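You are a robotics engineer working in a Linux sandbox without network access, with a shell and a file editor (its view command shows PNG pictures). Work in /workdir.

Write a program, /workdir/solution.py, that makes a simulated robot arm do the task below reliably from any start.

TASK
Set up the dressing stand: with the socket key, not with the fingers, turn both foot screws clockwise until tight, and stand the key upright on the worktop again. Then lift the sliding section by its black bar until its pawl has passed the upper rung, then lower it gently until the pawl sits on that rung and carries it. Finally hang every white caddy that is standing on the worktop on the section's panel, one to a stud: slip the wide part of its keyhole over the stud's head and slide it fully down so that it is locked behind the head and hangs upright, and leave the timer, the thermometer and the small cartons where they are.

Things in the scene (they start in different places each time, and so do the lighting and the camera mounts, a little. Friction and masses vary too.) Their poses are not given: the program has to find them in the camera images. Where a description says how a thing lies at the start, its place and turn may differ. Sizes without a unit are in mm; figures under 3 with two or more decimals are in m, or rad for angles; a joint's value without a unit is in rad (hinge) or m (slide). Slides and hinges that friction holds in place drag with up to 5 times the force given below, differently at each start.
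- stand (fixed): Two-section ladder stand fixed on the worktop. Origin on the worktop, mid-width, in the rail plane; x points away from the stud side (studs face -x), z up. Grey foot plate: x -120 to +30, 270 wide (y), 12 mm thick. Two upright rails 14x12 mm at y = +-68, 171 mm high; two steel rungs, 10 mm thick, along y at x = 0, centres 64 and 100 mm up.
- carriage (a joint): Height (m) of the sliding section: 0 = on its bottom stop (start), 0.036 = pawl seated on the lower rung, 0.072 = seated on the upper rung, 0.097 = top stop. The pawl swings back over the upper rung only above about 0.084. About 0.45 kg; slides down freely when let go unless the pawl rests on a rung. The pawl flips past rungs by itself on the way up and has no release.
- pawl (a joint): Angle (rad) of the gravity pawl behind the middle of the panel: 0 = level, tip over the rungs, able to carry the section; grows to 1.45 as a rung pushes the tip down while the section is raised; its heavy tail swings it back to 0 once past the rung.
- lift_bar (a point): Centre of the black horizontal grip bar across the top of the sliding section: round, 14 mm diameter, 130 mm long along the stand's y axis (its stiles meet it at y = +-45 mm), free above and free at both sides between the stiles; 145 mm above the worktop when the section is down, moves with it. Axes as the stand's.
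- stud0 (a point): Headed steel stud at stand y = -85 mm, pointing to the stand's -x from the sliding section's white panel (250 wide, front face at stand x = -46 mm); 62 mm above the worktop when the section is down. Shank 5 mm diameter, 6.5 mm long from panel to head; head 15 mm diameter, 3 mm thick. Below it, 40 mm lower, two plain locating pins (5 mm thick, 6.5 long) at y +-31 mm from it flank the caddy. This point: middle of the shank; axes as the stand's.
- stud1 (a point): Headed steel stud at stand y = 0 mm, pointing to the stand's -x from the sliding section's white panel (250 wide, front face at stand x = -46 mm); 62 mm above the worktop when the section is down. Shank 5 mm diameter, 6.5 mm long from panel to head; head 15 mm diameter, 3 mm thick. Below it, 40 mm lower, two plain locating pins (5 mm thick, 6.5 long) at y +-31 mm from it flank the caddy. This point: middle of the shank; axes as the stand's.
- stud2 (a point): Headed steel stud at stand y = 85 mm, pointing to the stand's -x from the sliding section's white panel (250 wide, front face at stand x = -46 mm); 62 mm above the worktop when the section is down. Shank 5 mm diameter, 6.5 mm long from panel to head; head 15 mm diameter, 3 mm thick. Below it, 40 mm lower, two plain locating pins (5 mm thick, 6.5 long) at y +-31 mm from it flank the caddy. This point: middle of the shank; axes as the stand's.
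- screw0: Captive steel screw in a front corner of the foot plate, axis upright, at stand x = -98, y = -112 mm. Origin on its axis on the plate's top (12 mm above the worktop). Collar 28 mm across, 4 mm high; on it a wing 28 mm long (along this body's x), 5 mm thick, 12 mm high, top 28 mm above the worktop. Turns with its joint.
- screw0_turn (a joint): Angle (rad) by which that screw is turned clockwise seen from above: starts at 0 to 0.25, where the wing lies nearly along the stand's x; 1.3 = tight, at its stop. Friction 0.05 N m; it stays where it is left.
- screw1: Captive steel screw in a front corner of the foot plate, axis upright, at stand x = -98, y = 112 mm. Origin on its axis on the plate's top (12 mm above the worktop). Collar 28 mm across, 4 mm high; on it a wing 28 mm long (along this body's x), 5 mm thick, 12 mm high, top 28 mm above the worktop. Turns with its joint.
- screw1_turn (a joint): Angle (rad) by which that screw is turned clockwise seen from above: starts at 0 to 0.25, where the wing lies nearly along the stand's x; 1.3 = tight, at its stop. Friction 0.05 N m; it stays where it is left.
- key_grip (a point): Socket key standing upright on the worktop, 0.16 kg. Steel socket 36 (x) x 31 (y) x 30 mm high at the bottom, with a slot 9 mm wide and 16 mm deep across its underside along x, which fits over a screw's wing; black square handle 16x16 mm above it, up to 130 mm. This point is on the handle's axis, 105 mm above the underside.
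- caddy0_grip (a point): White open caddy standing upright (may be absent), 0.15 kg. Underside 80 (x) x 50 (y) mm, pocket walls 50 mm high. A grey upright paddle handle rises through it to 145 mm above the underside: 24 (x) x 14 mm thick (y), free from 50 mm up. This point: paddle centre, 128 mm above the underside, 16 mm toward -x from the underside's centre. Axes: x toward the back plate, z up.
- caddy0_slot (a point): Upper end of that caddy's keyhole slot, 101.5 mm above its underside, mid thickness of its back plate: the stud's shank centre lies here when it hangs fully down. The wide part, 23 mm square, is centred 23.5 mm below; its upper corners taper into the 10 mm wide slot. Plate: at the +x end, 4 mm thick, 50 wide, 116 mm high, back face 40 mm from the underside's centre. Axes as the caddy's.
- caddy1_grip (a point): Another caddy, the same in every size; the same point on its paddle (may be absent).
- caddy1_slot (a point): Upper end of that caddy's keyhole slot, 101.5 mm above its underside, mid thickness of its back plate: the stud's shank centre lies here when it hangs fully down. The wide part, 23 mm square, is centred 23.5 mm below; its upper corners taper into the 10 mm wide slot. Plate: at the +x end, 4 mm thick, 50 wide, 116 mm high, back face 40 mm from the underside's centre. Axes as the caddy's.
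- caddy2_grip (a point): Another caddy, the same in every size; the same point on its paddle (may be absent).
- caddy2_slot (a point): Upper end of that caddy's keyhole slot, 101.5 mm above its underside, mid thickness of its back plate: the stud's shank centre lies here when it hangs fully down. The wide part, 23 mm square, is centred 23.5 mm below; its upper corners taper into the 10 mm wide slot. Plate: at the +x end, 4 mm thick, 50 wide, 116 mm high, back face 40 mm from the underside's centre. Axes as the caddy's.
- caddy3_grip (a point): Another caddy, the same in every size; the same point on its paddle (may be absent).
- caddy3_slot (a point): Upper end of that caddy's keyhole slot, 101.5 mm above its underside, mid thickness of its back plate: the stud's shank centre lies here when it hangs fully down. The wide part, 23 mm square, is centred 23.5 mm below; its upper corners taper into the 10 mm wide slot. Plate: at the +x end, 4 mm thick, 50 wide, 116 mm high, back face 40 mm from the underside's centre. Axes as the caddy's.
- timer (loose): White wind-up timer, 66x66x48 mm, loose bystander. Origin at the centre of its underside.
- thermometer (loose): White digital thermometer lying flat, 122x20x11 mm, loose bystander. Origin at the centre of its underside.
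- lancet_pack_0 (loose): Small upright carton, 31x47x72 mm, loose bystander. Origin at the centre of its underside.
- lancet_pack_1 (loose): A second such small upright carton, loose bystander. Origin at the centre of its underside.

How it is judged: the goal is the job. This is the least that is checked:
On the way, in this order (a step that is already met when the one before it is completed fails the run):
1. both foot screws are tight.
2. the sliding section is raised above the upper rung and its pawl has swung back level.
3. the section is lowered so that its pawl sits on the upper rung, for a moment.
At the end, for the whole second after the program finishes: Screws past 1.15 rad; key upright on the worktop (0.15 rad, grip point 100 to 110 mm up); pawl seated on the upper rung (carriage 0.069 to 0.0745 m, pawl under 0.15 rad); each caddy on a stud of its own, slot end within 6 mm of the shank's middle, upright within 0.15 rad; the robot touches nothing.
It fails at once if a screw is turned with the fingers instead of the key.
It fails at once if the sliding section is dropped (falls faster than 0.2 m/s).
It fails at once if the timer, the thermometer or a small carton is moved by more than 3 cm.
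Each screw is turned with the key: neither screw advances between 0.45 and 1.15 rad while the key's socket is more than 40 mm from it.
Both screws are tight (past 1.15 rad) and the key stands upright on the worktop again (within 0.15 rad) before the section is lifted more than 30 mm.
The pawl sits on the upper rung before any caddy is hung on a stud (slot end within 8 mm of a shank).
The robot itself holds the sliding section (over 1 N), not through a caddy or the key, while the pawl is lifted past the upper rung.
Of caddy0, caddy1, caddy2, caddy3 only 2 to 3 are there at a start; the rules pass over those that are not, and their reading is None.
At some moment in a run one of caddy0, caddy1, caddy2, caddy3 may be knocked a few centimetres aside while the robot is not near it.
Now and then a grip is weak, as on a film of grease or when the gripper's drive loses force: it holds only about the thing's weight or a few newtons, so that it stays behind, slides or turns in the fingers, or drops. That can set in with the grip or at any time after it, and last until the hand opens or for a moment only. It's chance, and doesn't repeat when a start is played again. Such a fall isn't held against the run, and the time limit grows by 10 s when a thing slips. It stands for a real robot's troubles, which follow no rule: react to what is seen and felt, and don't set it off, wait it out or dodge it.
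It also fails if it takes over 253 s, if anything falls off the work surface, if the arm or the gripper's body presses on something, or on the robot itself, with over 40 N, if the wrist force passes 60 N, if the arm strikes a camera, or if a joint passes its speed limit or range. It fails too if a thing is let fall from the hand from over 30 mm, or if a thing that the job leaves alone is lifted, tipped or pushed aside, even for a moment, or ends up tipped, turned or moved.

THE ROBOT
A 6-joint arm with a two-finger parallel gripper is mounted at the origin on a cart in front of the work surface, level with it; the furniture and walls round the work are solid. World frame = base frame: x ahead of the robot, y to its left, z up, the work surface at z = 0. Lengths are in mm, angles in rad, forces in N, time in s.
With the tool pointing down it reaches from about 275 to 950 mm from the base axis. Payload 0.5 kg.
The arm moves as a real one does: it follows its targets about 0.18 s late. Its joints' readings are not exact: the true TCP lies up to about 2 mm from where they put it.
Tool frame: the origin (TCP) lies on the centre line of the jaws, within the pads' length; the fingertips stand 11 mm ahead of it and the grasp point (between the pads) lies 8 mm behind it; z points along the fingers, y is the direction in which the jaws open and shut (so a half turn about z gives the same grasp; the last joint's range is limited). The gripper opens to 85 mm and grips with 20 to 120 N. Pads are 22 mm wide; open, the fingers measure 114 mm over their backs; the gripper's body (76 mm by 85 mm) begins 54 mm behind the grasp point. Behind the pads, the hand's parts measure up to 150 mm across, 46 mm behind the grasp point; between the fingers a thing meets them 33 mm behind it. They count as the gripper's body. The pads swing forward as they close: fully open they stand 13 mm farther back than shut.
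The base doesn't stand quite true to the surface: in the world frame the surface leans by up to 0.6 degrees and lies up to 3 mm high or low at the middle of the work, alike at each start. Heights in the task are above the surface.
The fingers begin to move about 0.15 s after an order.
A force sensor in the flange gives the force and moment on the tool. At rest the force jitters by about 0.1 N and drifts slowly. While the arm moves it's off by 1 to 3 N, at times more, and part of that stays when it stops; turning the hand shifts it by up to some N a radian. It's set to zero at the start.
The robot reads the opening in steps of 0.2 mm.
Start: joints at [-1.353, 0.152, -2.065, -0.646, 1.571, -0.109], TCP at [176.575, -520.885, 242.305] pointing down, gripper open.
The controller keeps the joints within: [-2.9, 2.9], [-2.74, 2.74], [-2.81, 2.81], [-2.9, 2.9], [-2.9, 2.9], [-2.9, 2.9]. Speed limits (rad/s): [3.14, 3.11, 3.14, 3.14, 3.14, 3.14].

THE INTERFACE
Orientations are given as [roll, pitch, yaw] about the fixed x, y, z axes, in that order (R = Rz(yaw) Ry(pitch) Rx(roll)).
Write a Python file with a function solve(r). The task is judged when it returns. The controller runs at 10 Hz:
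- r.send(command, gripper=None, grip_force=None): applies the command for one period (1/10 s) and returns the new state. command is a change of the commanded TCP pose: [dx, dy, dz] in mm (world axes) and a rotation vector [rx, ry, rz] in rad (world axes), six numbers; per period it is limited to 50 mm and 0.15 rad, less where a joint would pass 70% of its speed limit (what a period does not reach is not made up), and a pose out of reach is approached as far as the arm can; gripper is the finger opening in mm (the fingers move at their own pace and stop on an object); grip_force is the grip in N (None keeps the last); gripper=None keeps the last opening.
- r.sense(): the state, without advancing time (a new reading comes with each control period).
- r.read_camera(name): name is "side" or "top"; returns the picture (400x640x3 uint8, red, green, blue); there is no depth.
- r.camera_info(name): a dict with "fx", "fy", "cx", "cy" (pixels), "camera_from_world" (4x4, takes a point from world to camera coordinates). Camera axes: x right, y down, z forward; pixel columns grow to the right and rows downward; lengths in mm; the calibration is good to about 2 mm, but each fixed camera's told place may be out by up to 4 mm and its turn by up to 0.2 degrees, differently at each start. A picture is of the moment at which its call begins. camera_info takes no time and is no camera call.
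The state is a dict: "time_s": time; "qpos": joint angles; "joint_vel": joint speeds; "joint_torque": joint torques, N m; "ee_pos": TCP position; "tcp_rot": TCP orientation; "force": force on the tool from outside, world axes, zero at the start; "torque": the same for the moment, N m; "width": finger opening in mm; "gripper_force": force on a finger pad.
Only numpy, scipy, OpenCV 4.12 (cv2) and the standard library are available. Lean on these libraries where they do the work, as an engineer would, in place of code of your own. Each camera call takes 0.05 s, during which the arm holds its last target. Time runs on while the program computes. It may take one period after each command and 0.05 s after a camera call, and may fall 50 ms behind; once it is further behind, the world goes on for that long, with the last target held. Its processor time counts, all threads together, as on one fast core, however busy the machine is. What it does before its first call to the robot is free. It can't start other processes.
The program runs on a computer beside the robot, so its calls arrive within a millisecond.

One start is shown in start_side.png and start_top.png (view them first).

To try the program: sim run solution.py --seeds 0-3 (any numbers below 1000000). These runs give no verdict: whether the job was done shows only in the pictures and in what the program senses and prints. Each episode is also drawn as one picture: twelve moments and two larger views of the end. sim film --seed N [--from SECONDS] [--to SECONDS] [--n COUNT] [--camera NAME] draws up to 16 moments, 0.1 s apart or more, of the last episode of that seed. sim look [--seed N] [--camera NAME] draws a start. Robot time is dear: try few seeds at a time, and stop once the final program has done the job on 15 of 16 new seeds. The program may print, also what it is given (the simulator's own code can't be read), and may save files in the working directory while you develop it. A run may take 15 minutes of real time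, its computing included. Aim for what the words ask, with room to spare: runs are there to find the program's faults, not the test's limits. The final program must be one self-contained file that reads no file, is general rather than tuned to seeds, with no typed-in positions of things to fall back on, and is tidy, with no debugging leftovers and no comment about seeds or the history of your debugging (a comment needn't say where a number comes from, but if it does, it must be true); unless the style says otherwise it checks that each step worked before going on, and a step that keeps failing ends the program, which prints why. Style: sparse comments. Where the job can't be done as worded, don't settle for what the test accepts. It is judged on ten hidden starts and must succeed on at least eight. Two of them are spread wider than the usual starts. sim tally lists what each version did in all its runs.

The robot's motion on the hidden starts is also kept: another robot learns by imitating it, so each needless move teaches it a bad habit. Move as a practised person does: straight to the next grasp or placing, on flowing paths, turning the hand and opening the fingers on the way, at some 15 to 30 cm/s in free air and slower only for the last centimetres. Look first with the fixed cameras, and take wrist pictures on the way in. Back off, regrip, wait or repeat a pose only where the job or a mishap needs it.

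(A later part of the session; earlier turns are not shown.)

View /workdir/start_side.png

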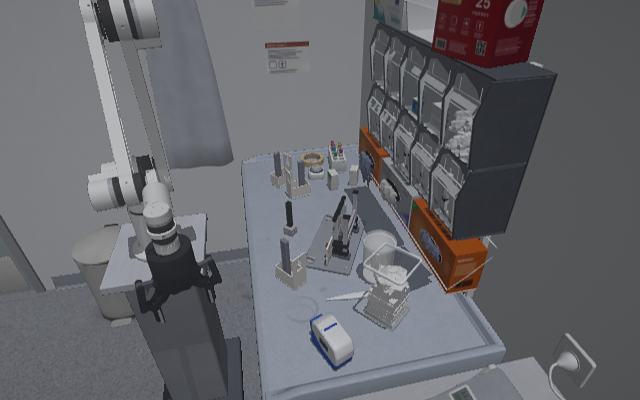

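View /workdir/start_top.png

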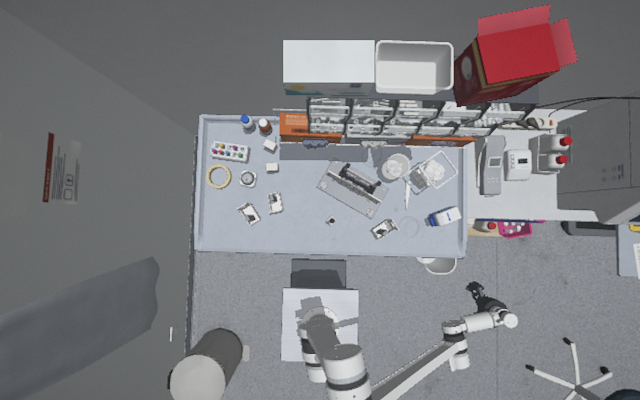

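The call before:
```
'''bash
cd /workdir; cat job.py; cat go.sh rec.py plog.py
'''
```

```text

# ---------------------------------------------------------------- the job

KEY_RIM, CADDY_RIM = rim(-18, 18, 18), rim(-24, 56, 25)


class Job:
    def __init__(self, r):
        self.r, self.arm = r, Arm(r)
        self.cameras = {name: Camera(r.camera_info(name)) for name in ("top", "side")}
        views = self.look()
        self.stand = find_stand(*views)
        self.yaw = heading(self.stand)
        self.plate, self.frame = (self.stand @ pose(-45), (75, 135)), (self.stand @ pose(-13), (33, 125))
        self.key, self.slot_odds = find_key(views, REACH)
        if self.key.score < KEY_SEEN:
            raise Stuck("the key is not to be seen")
        found = find_caddies(views, REACH, [self.key], [self.plate], 3)
        print("stand", self.stand[:2, 3].round(1), round(self.yaw, 3), "key", self.key.T[:2, 3].round(1), round(heading(self.key.T), 2), round(self.key.score, 2), [(*c.T[:2, 3].round(), round(heading(c.T), 2), round(c.score, 2)) for c in found])  # DEV
        self.caddies = [caddy for caddy in found if caddy.score > CADDY_SEEN]
        self.counted = len(self.caddies)
        if not self.counted:
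            raise Stuck("no caddy is to be seen")
        self.bystanders = find_bystanders(views, [self.plate] + [footprint(t) for t in self.caddies + [self.key]])
        self.clutter = cv2.dilate(np.abs(views[0].without([self.key, *self.caddies]).features(detail)), np.ones((23, 23)))
        self.wings = {screw: 0.125 for screw in sorted(
            SCREWS, key=lambda screw: np.linalg.norm(at(self.stand, *screw, 0) - self.key.T[:3, 3]))}
        self.height, self.hung, self.calibrated, self.guessed = 0, {}, False, False
        self.thing, self.grip, self.twist = self.key, pose(), 0

    def view(self, name, masked=True):
        return View(self.cameras[name], self.r.read_camera(name), self.arm.limbs() if masked else ())

    def look(self):
        return [self.view("top"), self.view("side")]

    def hanging(self, stud):
        return self.stand @ pose(PANEL_X - 40, stud, STUD_Z + SEAT - SLOT_Z)

    def things(self, but=None):
        return [thing for thing in (self.key, *self.caddies, *self.hung.values()) if thing is not but]

    def obstacles(self, but=None):
        return [footprint(thing) for thing in self.things(but)] + self.bystanders + [self.frame]

    def attempt(self, name, step, recover, tries=5):
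        for count in range(tries):
            try:
                if count:
                    recover()
                return step()
            except Mishap as mishap:
                print(f"{name}: {mishap}")
                print("   at", self.arm.state["time_s"])  # DEV
        raise Stuck(f"{name} failed {tries} times")

    def run(self):
        self.attempt("tightening the screws", self.do_screws, self.recover_key)
        self.attempt("raising the section", self.do_section, self.recover_section)
        self.guessed = False
        while self.caddies:
            self.attempt("hanging a caddy", self.do_caddy, self.recover_caddy)
            if not self.caddies:
                self.review()
        print(f"Done: screws tight, key standing, section on the upper rung, {len(self.hung)} caddies hung.")

    # ------------------------------------------------------------ handling loose things

    def reach_down(self, goal, clear, each):
        arm, goal = self.arm, np.array(goal)
        if np.linalg.norm((goal - arm.aim)[:2]) > 10 or abs(goal[3] - arm.aim[3]) > 0.3:
            if arm.aim[2] < clear - 20:
                arm.move(arm.raised(clear), 150)
            arm.move([*goal[:2], clear, goal[3]])
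        arm.move(goal, EASY, each, limit=10)

    def grasp(self, name, size, meanwhile=None):
        """Closes on a handle. One that is caught askew holds the jaws apart: then the hand turns to it."""
        arm, last = self.arm, np.inf
        way = np.sign(wrist_angle(arm.aim, arm.aim[3]))
        for _ in range(5):
            arm.close(name, size[1], meanwhile=meanwhile)
            skew = (arm.state["width"] - size[1] + 1.4) / size[0]
            print("width", round(arm.state["width"], 1), round(arm.state["gripper_force"]))  # DEV
            if arm.state["width"] < size[1] + 0.3:
                self.guessed = False
                return
            way, last, meanwhile = (way if skew < 0.7 * last else -way), skew, None
            arm.release(size[0] + 14)
            arm.move([*arm.aim[:3], arm.aim[3] + way * skew])
        raise Mishap(f"the {name} would not sit square in the fingers")

    def lift(self, height, speed=EASY):
        arm = self.arm
        arm.watch = (arm.aim[2] + 14, self.check_grip)
        arm.move(arm.raised(height - self.grip[2, 3]), speed)

    def check_grip(self, closely=False):
        """Sees how the held thing sits in the hand now."""
        arm, model = self.arm, self.thing.model
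        hand, view = arm.hand(), self.view("side")
        swings = np.arange(-6, 7) * 0.05 if closely and model is CADDY else np.zeros(1)
        slide, swing = find_slip(view, model, hand, self.grip, swings)
        self.grip = pose(z=-slide) @ self.grip
        if slide > (18 if closely else 8) or abs(swing) > 0.07:
            arm.abort(f"the {arm.holding} has shifted in the fingers")
        T = hand @ self.grip
        if model is KEY and len(self.wings) == len(SCREWS):
            self.slot_odds += slot_evidence(view, refine([view], KEY, T, flat_moves(0)[:2], 3)[0])
            print("slot", round(self.slot_odds, 3))  # DEV
        elif model is CADDY and closely:
            moves = 1.2 * np.array([[*T[:3, 0], 0, 0, 0], [0, 0, 1, 0, 0, 0]])
            shift = (np.linalg.inv(T) @ refine([view], CADDY, T, moves)[0])[:3, 3]
            print("shift", shift.round(1))  # DEV
            self.grip = self.grip @ pose(np.clip(0.8 * shift[0], -3, 3))

    def carry(self, goal):
        arm, goal = self.arm, np.array(goal, float)
        outline = KEY_RIM if self.thing is self.key else CADDY_RIM * np.exp(1j * heading(self.grip))
        way = route(arm.aim, goal, outline, self.obstacles(self.thing))
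        if way is None:
            over = 190 - self.grip[2, 3] if self.hung else 160 - self.grip[2, 3]
            way = [arm.raised(over), [*goal[:2], over, goal[3]], goal]
        if len(way) > 1: print("detour", np.round(way, 1).tolist())  # DEV
        for corner in way:
            arm.move(corner)

    def lanes(self):
        """Ground that the caddies will pass over: before the panel, and from each of them to there."""
        lanes = [(self.stand @ pose(-120), (85, 125))]
        for caddy in self.caddies:
            a, b = caddy.T[:2, 3], at(self.stand, -140, 50 * np.sign(self.across(caddy)), 0)[:2]
            lanes.append((pose(*(a + b) / 2, 0, np.arctan2(*(b - a)[::-1])), (np.linalg.norm(b - a) / 2, 50)))
        return lanes

    def free_spot(self):
        """A bare place near the hand to stand the held thing on."""
        lanes = self.lanes() if self.thing is self.key else []
        local = np.array(list(itertools.product(range(-330, -140, 15), range(-210, 211, 15))), float)
        spots = local @ self.stand[:2, :2].T + self.stand[:2, 3]
        uv = self.cameras["top"].project(np.c_[spots, np.zeros(len(spots))]).astype(int)
        clutter = np.clip(self.clutter[uv[:, 1], uv[:, 0]] - 0.01, 0, 0.025)
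        cost = (np.linalg.norm(spots - self.arm.aim[:2], axis=1) + np.linalg.norm(local, axis=1) + 1e4 * clutter
                + 10 * np.maximum(0, 45 - clearance(spots, lanes))
                + 50 * np.maximum(0, 75 - clearance(spots, self.obstacles(self.thing) + [self.plate]))
                + 50 * np.maximum(0, REACH[0] + 50 - spots[:, 0]))
        return spots[np.argmin(cost)]

    def set_down(self, spot, level=0, unsure=4):
        """Stands the held thing on the spot, feeling for the last `unsure` mm, and lets go."""
        arm, yaw, rest = self.arm, self.arm.aim[3], level - self.grip[2, 3]
        if np.linalg.norm(spot - arm.aim[:2]) > 20:
            arm.move(arm.raised(rest + 36), EASY)
            self.carry([*spot, rest + 36, yaw])
        if arm.aim[2] > rest + unsure:
            arm.move([*spot, rest + unsure, yaw], 80)
        met = arm.feel([*spot, rest - 8, yaw], SLOW + unsure / 4, 2.0) is not None
        print("down", spot.round(), round(arm.place()[2] - rest, 1), met)  # DEV
        T = pose(*spot, 0, yaw) @ self.grip
        self.thing.T = pose(*T[:2, 3], level, heading(T))
        arm.release(40)

    def let_go(self):
        """After a mishap: puts down what is still held; True if it then stands where it is thought to."""
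        arm, thing = self.arm, self.thing
        if arm.holding:
            home = (thing.T @ np.linalg.inv(self.grip))[:2, 3]
            if np.linalg.norm(home - arm.aim[:2]) < 20:
                self.set_down(home, thing.T[2, 3], 30)
            else:
                self.set_down(self.free_spot(), 0, 20)
        else:
            arm.release(46)
        arm.settle(2)
        score = likeness(self.view("side"), thing.model, thing.T, 4)
        print("let go", round(score, 2))  # DEV
        return score > 0.25

    def stand_back(self):
        """Takes the arm out of both cameras' sight of the worktop."""
        arm = self.arm
        arm.move(arm.raised(215), 180)
        arm.move([330, 0, 380, np.clip(arm.aim[3], -2, 2)])
        arm.settle(6)

    def check_caddies(self, views=None, but=None):
        views = views or self.look()
        for caddy in self.caddies:
            if caddy is not but and caddy.moved(views):
                self.find_again(caddy, caddy.T[:2, 3], views)

    def find_again(self, caddy, around, views):
        level = 12 if clearance(around, [self.plate]) < 0 else 0
        found = find_caddies(views, near(around, 110), self.things(caddy), [self.frame], 1, level)
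        print("moved", caddy.T[:2, 3].round(), [(c.T[:2, 3].round(), c.scores.round(2)) for c in found])  # DEV
        if not found or found[0].score < CADDY_SEEN:
            return False
        change = np.linalg.inv(caddy.T) @ found[0].T
        if np.linalg.norm(change[:2, 3]) > 6 or abs(heading(change)) > 0.1:
            caddy.T, caddy.scores = found[0].T, np.where(np.isnan(found[0].scores), caddy.scores, found[0].scores)
        return True

    # ------------------------------------------------------------ screws

    def do_screws(self):
        arm = self.arm
        if self.wings or self.key.T[2, 3] > 0 or clearance(self.key.T[:2, 3], self.lanes()[:1]) < 30:
            self.take_key()
            for screw in list(self.wings):
                if np.linalg.norm(self.key.T[:3, 3] - at(self.stand, *screw, 16)) > 8:
                    self.lift(KEY_CARRY, 60 if self.key.T[2, 3] else EASY)
                    self.seat_key(screw)
                self.turn_screw(screw)
            self.lift(KEY_CARRY, 60)
            self.set_down(self.free_spot())
        arm.move(arm.raised(165), 150)
        arm.opening = 34
        arm.move(self.at_bar(54), 220)
        view = self.view("side")
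        print("key stands", round(likeness(view, KEY, self.key.T, 4), 2), view.shows(KEY, self.key.T))  # DEV
        if not self.guessed and view.shows(KEY, self.key.T) and likeness(view, KEY, self.key.T, 4) < 0.25:
            arm.abort("the key is not standing where it was put")

    def yaw_at_screw(self, screw, twist):
        """Hand yaw that lays the slot along the wing and leaves the wrist room for the turn."""
        wing = self.wings.get(screw, 0)
        yaws = self.yaw - wing - twist + np.pi * np.arange(-2, 3)
        angles = wrist_angle(at(self.stand, *screw, 0), yaws)
        return min(yaws[(angles > -2.6) & (angles < 1.0 + wing)], key=lambda yaw: abs(yaw - self.arm.aim[3]))

    def take_key(self):
        arm, T = self.arm, self.key.T
        paddles = [(caddy.T @ pose(PADDLE_X), (12, 7)) for caddy in self.caddies]

        def cost(twist):
            end = self.yaw_at_screw(next(iter(self.wings), SCREWS[0]), twist)
            yaw = end + wrap(heading(T) - twist - end, np.pi)
            yaw += np.pi * np.trunc(wrist_angle(T[:2, 3], yaw) / 2.8)
            knuckles = T[:2, 3] + np.outer([-60, -40, 40, 60], [-np.sin(yaw), np.cos(yaw)])
            return twist + max(0, 25 - clearance(knuckles, paddles).min()), yaw, twist

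        _, yaw, self.twist = min(map(cost, (0, np.pi / 2)))
        seen = []

        def calibrate(count):
            if count >= 2 and not self.calibrated:
                hand = pose(*-arm.offset) @ arm.hand()
                seen.append((find_hand(self.view("top", masked=False), hand, arm.state["qpos"][0]) - hand)[:3, 3])
                # A camera's error of aim grows from the height of the hand down to the worktop.
                arm.recalibrate(1.15 * np.median(seen, 0))
                self.calibrated = len(seen) == 3
                if self.calibrated: print("hand", np.round(seen, 1)[:, :2].tolist())  # DEV

        arm.opening, arm.grip = 46, 80
        self.thing, self.grip = self.key, pose(z=-KEY_TCP, yaw=self.twist)
        self.reach_down([*T[:2, 3], KEY_TCP + T[2, 3] - 0.7, yaw], 185 + T[2, 3], calibrate)
        self.grasp("key", (16, 16))

    def seat_key(self, screw):
        arm = self.arm
        x, y = at(self.stand, *screw, 0)[:2]
        for _ in range(3):
            yaw = self.yaw_at_screw(screw, self.twist)
            self.carry([x, y, KEY_CARRY - self.grip[2, 3], yaw])
            arm.move([x, y, 37 - self.grip[2, 3], yaw], 30)
            self.check_grip(closely=True)
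            if self.slot_odds < 0:
                self.turn_slot()
                yaw = self.yaw_at_screw(screw, self.twist)
            base = -self.grip[2, 3]
            arm.move([x, y, base + 32, yaw], 25)
            rest = arm.feel([x, y, base + 25, yaw], SLOW, 2.5, linger=0)
            if rest is None:
                rest = arm.feel([x, y, base + 19, yaw], 20, 3.5, linger=3)
            if rest is None or arm.place()[2] < base + 23:
                return
            print("blocked at", round(arm.place()[2] - base, 1))  # DEV
            if self.wiggle_in(rest, self.wings[screw]):
                arm.feel([*arm.aim[:2], base + 19, arm.aim[3]], 18, 6, linger=3)
                print("seated", ((arm.place()[:2] - (x, y)) @ self.stand[:2, :2]).round(1), round(arm.place()[2] - base, 1))  # DEV
                return
            arm.move(arm.raised(base + KEY_CARRY), 60)
            self.slot_odds = -0.3
            self.turn_slot()
        raise Mishap("the key would not go over the wing")

    def turn_slot(self):
        """The socket is nearly square: from now on take its slot to run the other way."""
        print("slot turned")  # DEV
        self.twist = wrap(self.twist + np.pi / 2, np.pi)
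        self.grip = pose(z=self.grip[2, 3], yaw=self.twist)
        self.slot_odds *= -1

    def wiggle_in(self, rest, wing):
        """Presses lightly and works the key about and across the wing until it drops over it."""
        arm = self.arm
        centre, top, lead = arm.aim.copy(), arm.place()[2], np.zeros(2)
< truncated lines 298-308 >
...z, arm.place()[3]])
                return True
        return False

    def turn_screw(self, screw):
        arm = self.arm
        self.key.T = pose(*arm.aim[:2], 16, self.yaw - self.wings[screw])
        zero = arm.aim[3] + self.wings[screw] + wrap(self.yaw - self.wings[screw] - self.twist - arm.aim[3], np.pi)
        rest, drag = arm.recent_force(12)[5], []
        while zero - arm.aim[3] < TIGHT + 0.45:
            arm.aim[3] -= 0.09 if zero - arm.aim[3] < TIGHT - 0.05 else 0.025
            arm.tick()
            angle, torque = zero - arm.place()[3], arm.force()[5] - rest
            if angle < 0.5 and torque > 0.035 and not drag: print("wing", round(angle - PLAY, 2), screw)  # DEV
            if arm.state["width"] > 17:
                arm.abort("the key turned in the fingers")
            if torque > 0.03:
                self.wings[screw] = float(np.clip(angle - PLAY, 0, TIGHT))
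                self.key.T = pose(*arm.aim[:2], 16, self.yaw - angle)
                if angle < TIGHT:
                    drag.append(torque)
            if torque > np.median(drag or [0.3]) + 0.3:
                print("stop at", round(angle, 3), "torque", round(torque, 2), "drag", np.median(drag).round(3))  # DEV
                arm.halt([*arm.aim[:3], arm.place()[3]])
                if angle < TIGHT + 0.05:
                    raise Mishap("the screw jammed before its stop")
                self.twist += np.clip(angle - TIGHT - PLAY - 0.03, -0.08, 0.08)
                self.slot_odds, self.key.T = 1, pose(*arm.aim[:2], 16, self.yaw - TIGHT)
                del self.wings[screw]
                if not self.wings:
                    self.check_caddies()
                arm.move([*arm.aim[:3], arm.aim[3] + PLAY])
                return
        raise Mishap("the key turned without meeting the screw's stop")

    def recover_key(self):
        in_place = self.let_go()
        trusted, self.guessed = in_place and not self.guessed, True
        if trusted:
            return
        self.stand_back()
        views = self.look()
        keys = [find_key(views, near(at(self.stand, -150, 0, 0), 250), level) for level in (0, 12, 16)]
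        print("key found", [(k.T[:3, 3].round(), round(k.score, 2)) for k, _ in keys])  # DEV
        on_plate = [clearance(key.T[:2, 3], [self.plate]) < 0 for key, _ in keys]
        on_screw = [min(np.linalg.norm(key.T[:3, 3] - at(self.stand, *s, 16)) for s in SCREWS) < 8 for key, _ in keys]
        supported = [not on_plate[0], on_plate[1] and not on_screw[1], on_screw[2]]
        self.key, self.slot_odds = max(itertools.compress(keys, supported), key=lambda k: k[0].score, default=keys[0])
        if self.key.score < KEY_SEEN:
            raise Stuck("the key has fallen over")

    # ------------------------------------------------------------ sliding section

    def section_height(self, views):
        scores = {h: sum(likeness(view, model, self.stand) for view in views) for h, model in STANDS.items()}
        print("section", np.round(list(scores.values()), 2))  # DEV
        return max(scores, key=scores.get)

    def at_bar(self, above=0):
        yaw = min(self.yaw + np.pi / 2 * np.array([-1, 1]), key=lambda yaw: abs(yaw - self.arm.aim[3]))
        return [*at(self.stand, BAR_X, 0, BAR_TCP + self.height + above), yaw]

    def do_section(self):
        arm = self.arm
        x, y, _, yaw = self.at_bar()
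        if self.height < SEAT:
            arm.grip = 20
            arm.move(self.at_bar(), 90, limit=10)
            # The pads swing forward as they close: rising meanwhile keeps them from pressing the section down.
            arm.close("bar", 14, rise=5)
            base = arm.place()[2] - self.height
            arm.move([x, y, base + self.height + 10, yaw], 30, limit=35)
            arm.grip = 70
            arm.move([x, y, base + 82, yaw], 80, limit=35)
            for _ in range(20):
                arm.advance(np.array([x, y, base + 97, yaw]), 30)
                if arm.place()[2] > base + 89.5:
                    break
            arm.halt([x, y, base + 92, yaw])
            arm.settle(3)
            print("top", round(arm.place()[2] - base, 1))  # DEV
            if arm.feel([x, y, base + SEAT - 8, yaw], 14, 4) is None:
                raise Mishap("the pawl did not catch the upper rung")
            print("section at", round(arm.place()[2] - base, 1))  # DEV
            arm.release(38, self.check_section)
            if self.height < SEAT:
                raise Mishap("the section does not rest on the upper rung")
        arm.move(arm.raised(BAR_TCP + SEAT + 50), 150)

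    def check_section(self):
        views = self.look()
        self.height = self.section_height(views)
        self.check_caddies(views)

    def recover_section(self):
        arm = self.arm
        if arm.holding:
            arm.feel([*arm.aim[:2], BAR_TCP - 3, arm.aim[3]], 25, 4)
        arm.release(38)
        self.check_section()

    # ------------------------------------------------------------ caddies

    def across(self, caddy):
        return (np.linalg.inv(self.stand) @ caddy.T)[1, 3]

    def next_caddy(self):
        """Caddies get studs in their own order across the stand; the middle stud is served first."""
        caddies = sorted(self.caddies, key=self.across)
        free = [stud for stud in STUDS if stud not in self.hung]
        studs = min(itertools.combinations(free, len(caddies)),
                    key=lambda studs: sum(abs(self.across(c) - s) for c, s in zip(caddies, studs)))
        return min(zip(caddies, studs), key=lambda pair: (abs(pair[1]), abs(self.across(pair[0]))))

    def caddy_yaws(self, caddy, stud):
        """Hand yaws for picking and hanging, and the caddy's yaw in the hand. Where the wrist's
        range allows no square grip, the closing jaws turn the caddy the last bit."""
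        options = []
        pick_at, hang_at = at(caddy.T, PADDLE_X, 0, 0), at(self.hanging(stud), PADDLE_X - 20, 0, 0)
        for i, j in itertools.product(range(-2, 3), range(-1, 2)):
            pick, hang = heading(caddy.T) + i * np.pi, self.yaw + j * np.pi
            if (i - j) % 2 == 0 and abs(wrist_angle(hang_at, hang)) < WRIST - 0.03:
                angle = wrist_angle(pick_at, pick)
                excess = angle - np.clip(angle, -WRIST, WRIST)
                options.append((100 * abs(excess) + abs(pick - self.arm.aim[3]) + 1.5 * abs(hang - pick),
                                pick + excess, hang, j * np.pi))
        return min(options)[1:]

    def leave_stand(self):
        arm = self.arm
        x, y, _ = at(np.linalg.inv(self.stand), *arm.aim[:3])
        if x > -125 and abs(y) < 135:
            arm.move([*at(self.stand, min(x - 30, -90), y, 0)[:2], max(arm.aim[2], 215), arm.aim[3]], 180)

    def do_caddy(self):
        if not self.caddies:
            return
        arm = self.arm
        caddy, stud = self.next_caddy()
        pick, yaw, facing = self.caddy_yaws(caddy, stud)
        self.thing, self.grip = caddy, pose(yaw=facing) @ pose(-PADDLE_X, 0, -CADDY_TCP)
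        x, y = at(caddy.T, PADDLE_X, 0, 0)[:2]

        def confirm(count):
            if count == 2:
                view = self.view("side")
                print("side", round(likeness(view, CADDY, caddy.T) / caddy.scores[1], 2), round(caddy.scores[1], 2))  # DEV
                if view.shows(CADDY, caddy.T) and likeness(view, CADDY, caddy.T, 4) < 0.4 * caddy.scores[1] - 0.03:
                    arm.abort("the caddy is no longer in its place")

        arm.opening, arm.grip = 44, 80
        self.leave_stand()
        self.reach_down([x, y, CADDY_TCP + caddy.T[2, 3] - 0.7, pick], 195, confirm)
        self.grasp("caddy", (24, 14), (lambda: self.check_caddies(but=caddy)) if self.caddies[1:] else None)
        self.lift(CADDY_CARRY)
        self.carry([*at(self.entry(stud), -42, 0, 5), yaw])
        arm.move([*at(self.entry(stud), -22, 0, 0), yaw], 70)
        self.hang(stud, yaw)
        self.caddies.remove(caddy)
        self.hung[stud], caddy.T = caddy, self.hanging(stud)
        arm.release(36, self.check_caddies if self.caddies else None)

    def entry(self, stud):
        """Where the hand is when the stud's head has passed through the keyhole's wide part."""
        return self.hanging(stud) @ pose(*np.linalg.inv(self.grip)[:3, 3] + (0, 0, SLOT_TRAVEL))

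    def hang(self, stud, yaw):
        arm = self.arm

        def depth():
            return at(np.linalg.inv(self.entry(stud)), *arm.place()[:3])

        def goal(*point):
            return [*at(self.entry(stud), *point), yaw]

        for y, z in ((0, 0), (0, 3.5), (3, 0), (-3, 0), (0, -3.5)):
            arm.move(goal(-18, y, z), 25)
            self.check_grip(closely=True)
            arm.move(goal(-14, y, z), 25)
            met = arm.feel(goal(8, y, z), 15, 2.5) is not None
            print("panel at", depth().round(1), met)  # DEV
            if not met or depth()[0] > 5.5:
                arm.move(goal(-25, y, z), 40)
                raise Mishap("the caddy gave way in the fingers")
            if depth()[0] > -4.5:
                break
        else:
            arm.move(goal(-25, 0, 0), 60)
            raise Mishap("the stud would not enter the keyhole")
        x = depth()[0] - 1.3
        arm.move(goal(x, y, -12), 35)
        met = arm.feel(goal(x, 0, -31), 12, 3) is not None
        print("slot end at", depth().round(1), met)  # DEV
        if not met or depth()[2] > -14:
            arm.move(goal(x, y, z), 35)
            arm.move(goal(-25, y, z), 35)
            raise Mishap("the caddy did not slide fully down on the stud")

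    def recover_caddy(self):
        arm = self.arm
        if arm.holding and clearance(arm.aim[:2], [(self.stand @ pose(-75), (45, 125))]) < 0:
            x, y, z = at(np.linalg.inv(self.stand), *arm.aim[:3])
            if x > -112 and z < self.entry(0)[2, 3] - 8:
                arm.release(36)
            else:
                arm.move([*at(self.stand, -135, y, z), arm.aim[3]], 40)
        in_place = self.let_go()
        trusted, self.guessed = not self.guessed, True
        if trusted and in_place:
            return
        arm.move(arm.raised(215), 150)
        arm.settle()
        if trusted and self.find_again(self.thing, arm.aim[:2], self.look()):
            return
        self.stand_back()
        self.survey(self.look())

    def survey(self, views):
        room = len(STUDS) - len(self.hung)
        found = find_caddies(views, REACH, [self.key, *self.hung.values()], [self.plate], room) if room else []
        print("survey", [(c.T[:2, 3].round(), round(c.score, 2)) for c in found])  # DEV
        self.caddies = [caddy for caddy in found if caddy.score > CADDY_SEEN]

    def review(self):
        """Withdraws the hand and looks the finished work over."""
        arm = self.arm
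        self.leave_stand()
        across = at(np.linalg.inv(self.stand), *arm.aim[:3])[1]
        arm.move([*at(self.stand, -190, across, max(260, arm.aim[2])), arm.aim[3]], 180)
        arm.settle(6)
        views = self.look()
        self.survey(views)
        print("final", {s: Thing(CADDY, c.T, views).scores.round(2) for s, c in self.hung.items()}, Thing(KEY, self.key.T, views).scores.round(2))  # DEV
        if self.caddies:
            return
        if len(self.hung) < self.counted:
            raise Stuck("a caddy is not standing on the worktop any more and could not be hung")
        for name, thing in (("the key", self.key), *(("a hung caddy", caddy) for caddy in self.hung.values())):
            if (Thing(thing.model, thing.T, views).scores < 0.2).all():
                raise Stuck(f"{name} is not where it was put")


def solve(r):
    try:
        Job(r).run()
    except (Stuck, Mishap) as why:
        print(f"Stopped: {why}")
#!/bin/bash
cd /workdir; cat head.py core.py scene.py job.py > lib.py; cat lib.py rec.py > dev.py; [ -n "$2" ] && echo -e "$2" >> dev.py
sim run dev.py --seeds $1 > last.log; cat last.log >> all.log; grep -v "TAG\|drawn, pic" last.log | grep -v "in hand.*gain 0.00\|^ *wing\|^ *top\|^ *section \|printed\|^ *evidence\|^ *slot [-0-9]\|^ *shift\|^ *width 1[35].[0-3]\|^ *hand \[\|^ *side [01].[0-9]* " | sed 's/np.float64//g; s/array//g; s/np.float32//g; s/peaks (.*limit)://'
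python3 - <<'P'
import re,os
for s,t in re.findall(r'seed (\d+):.*?TAG ([\d.]+)',open('last.log').read(),re.S):
    if os.path.exists(f'data/r{t}.pkl'): os.rename(f'data/r{t}.pkl',f'data/run{s}.pkl')
P


_solve = solve


class _Rec:
    def __init__(s, r):
        s.r, s.log, s.pics = r, [], []
    def sense(s): return s.r.sense()
    def camera_info(s, n): return s.r.camera_info(n)
    def read_camera(s, n):
        st = s.r.sense(); im = s.r.read_camera(n); s.pics.append((n, st, im, len(s.log))); return im
    def send(s, c, g=None, f=None):
        import sys
        fr = sys._getframe(1); arm = fr.f_locals.get('self'); names = []
        while fr and len(names) < 5: names.append(fr.f_code.co_name); fr = fr.f_back
        g = _inject(s, g)
        st = s.r.send(c, g, f)
        s.log.append(dict(st, c=arm.SMOOTHING @ arm.trail, off=arm.offset.copy(), tag='<'.join(n for n in names if n not in ('tick', 'advance', 'attempt', 'run', 'solve')), open=g))
        return st


def solve(r):
    import pickle, traceback
    rec = _Rec(r); info = {n: r.camera_info(n) for n in ('top', 'side')}
    try: _solve(rec)
    except Exception: print(traceback.format_exc())
    finally:
        tag = '%.2f' % info['top']['camera_from_world'][2, 3]; print('TAG', tag)
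        try: pickle.dump((rec.log, rec.pics, info), open(f'/workdir/data/r{tag}.pkl', 'wb'))
        except Exception as e: print(e)


MODE, _tag = None, {}


def _inject(s, g):
    tag = s.log[-1]['tag'] if s.log else ''
    def once(name, cond, after, ticks):
        st = _tag.setdefault(name, [0, 0])
        if cond or st[0] >= after: st[0] += 1
        if st[0] >= after and st[1] < ticks:
            if not st[1]: print('INJECT', name, s.log[-1]['time_s'])
            st[1] += 1
            return True
    if MODE == 0:
        if once('key drop', 'carry<seat_key' in tag, 6, 3): g = 20
        if once('caddy drop', 'carry<do_caddy' in tag, 8, 3): g = 18
    if MODE == 1:
        if once('turn', tag.startswith('turn_screw'), 8, 6): g = 19
    return g
import pickle,numpy as np,sys
from head import WORKTOP,Rotation
np.set_printoptions(suppress=True,linewidth=200)
L=pickle.load(open(f'data/run{sys.argv[1]}.pkl','rb'))[0]
k=int(sys.argv[4]) if len(sys.argv)>4 else 1
for s in L[::k]:
    if float(sys.argv[2])<=s['time_s']<=float(sys.argv[3]):
        p=(np.linalg.inv(WORKTOP)@[*s['ee_pos'],1])[:3]+s['off']
        z=WORKTOP[:3,:3].T@Rotation.from_euler('xyz',s['tcp_rot']).as_matrix()[:,2]*100
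        f=lambda v,n=1:' '.join('%.*f'%(n,x) for x in v)
        print('%.1f'%s['time_s'],s['tag'][:12],f(p),'%.2f'%s['tcp_rot'][2],'|e',f(p-s['c'][:3]),'|t',f(z[:2]),'|F',f(s['force']),'|M',f(s['torque'],2),'|%.1f %.0f'%(s['width'],s['gripper_force']))
```

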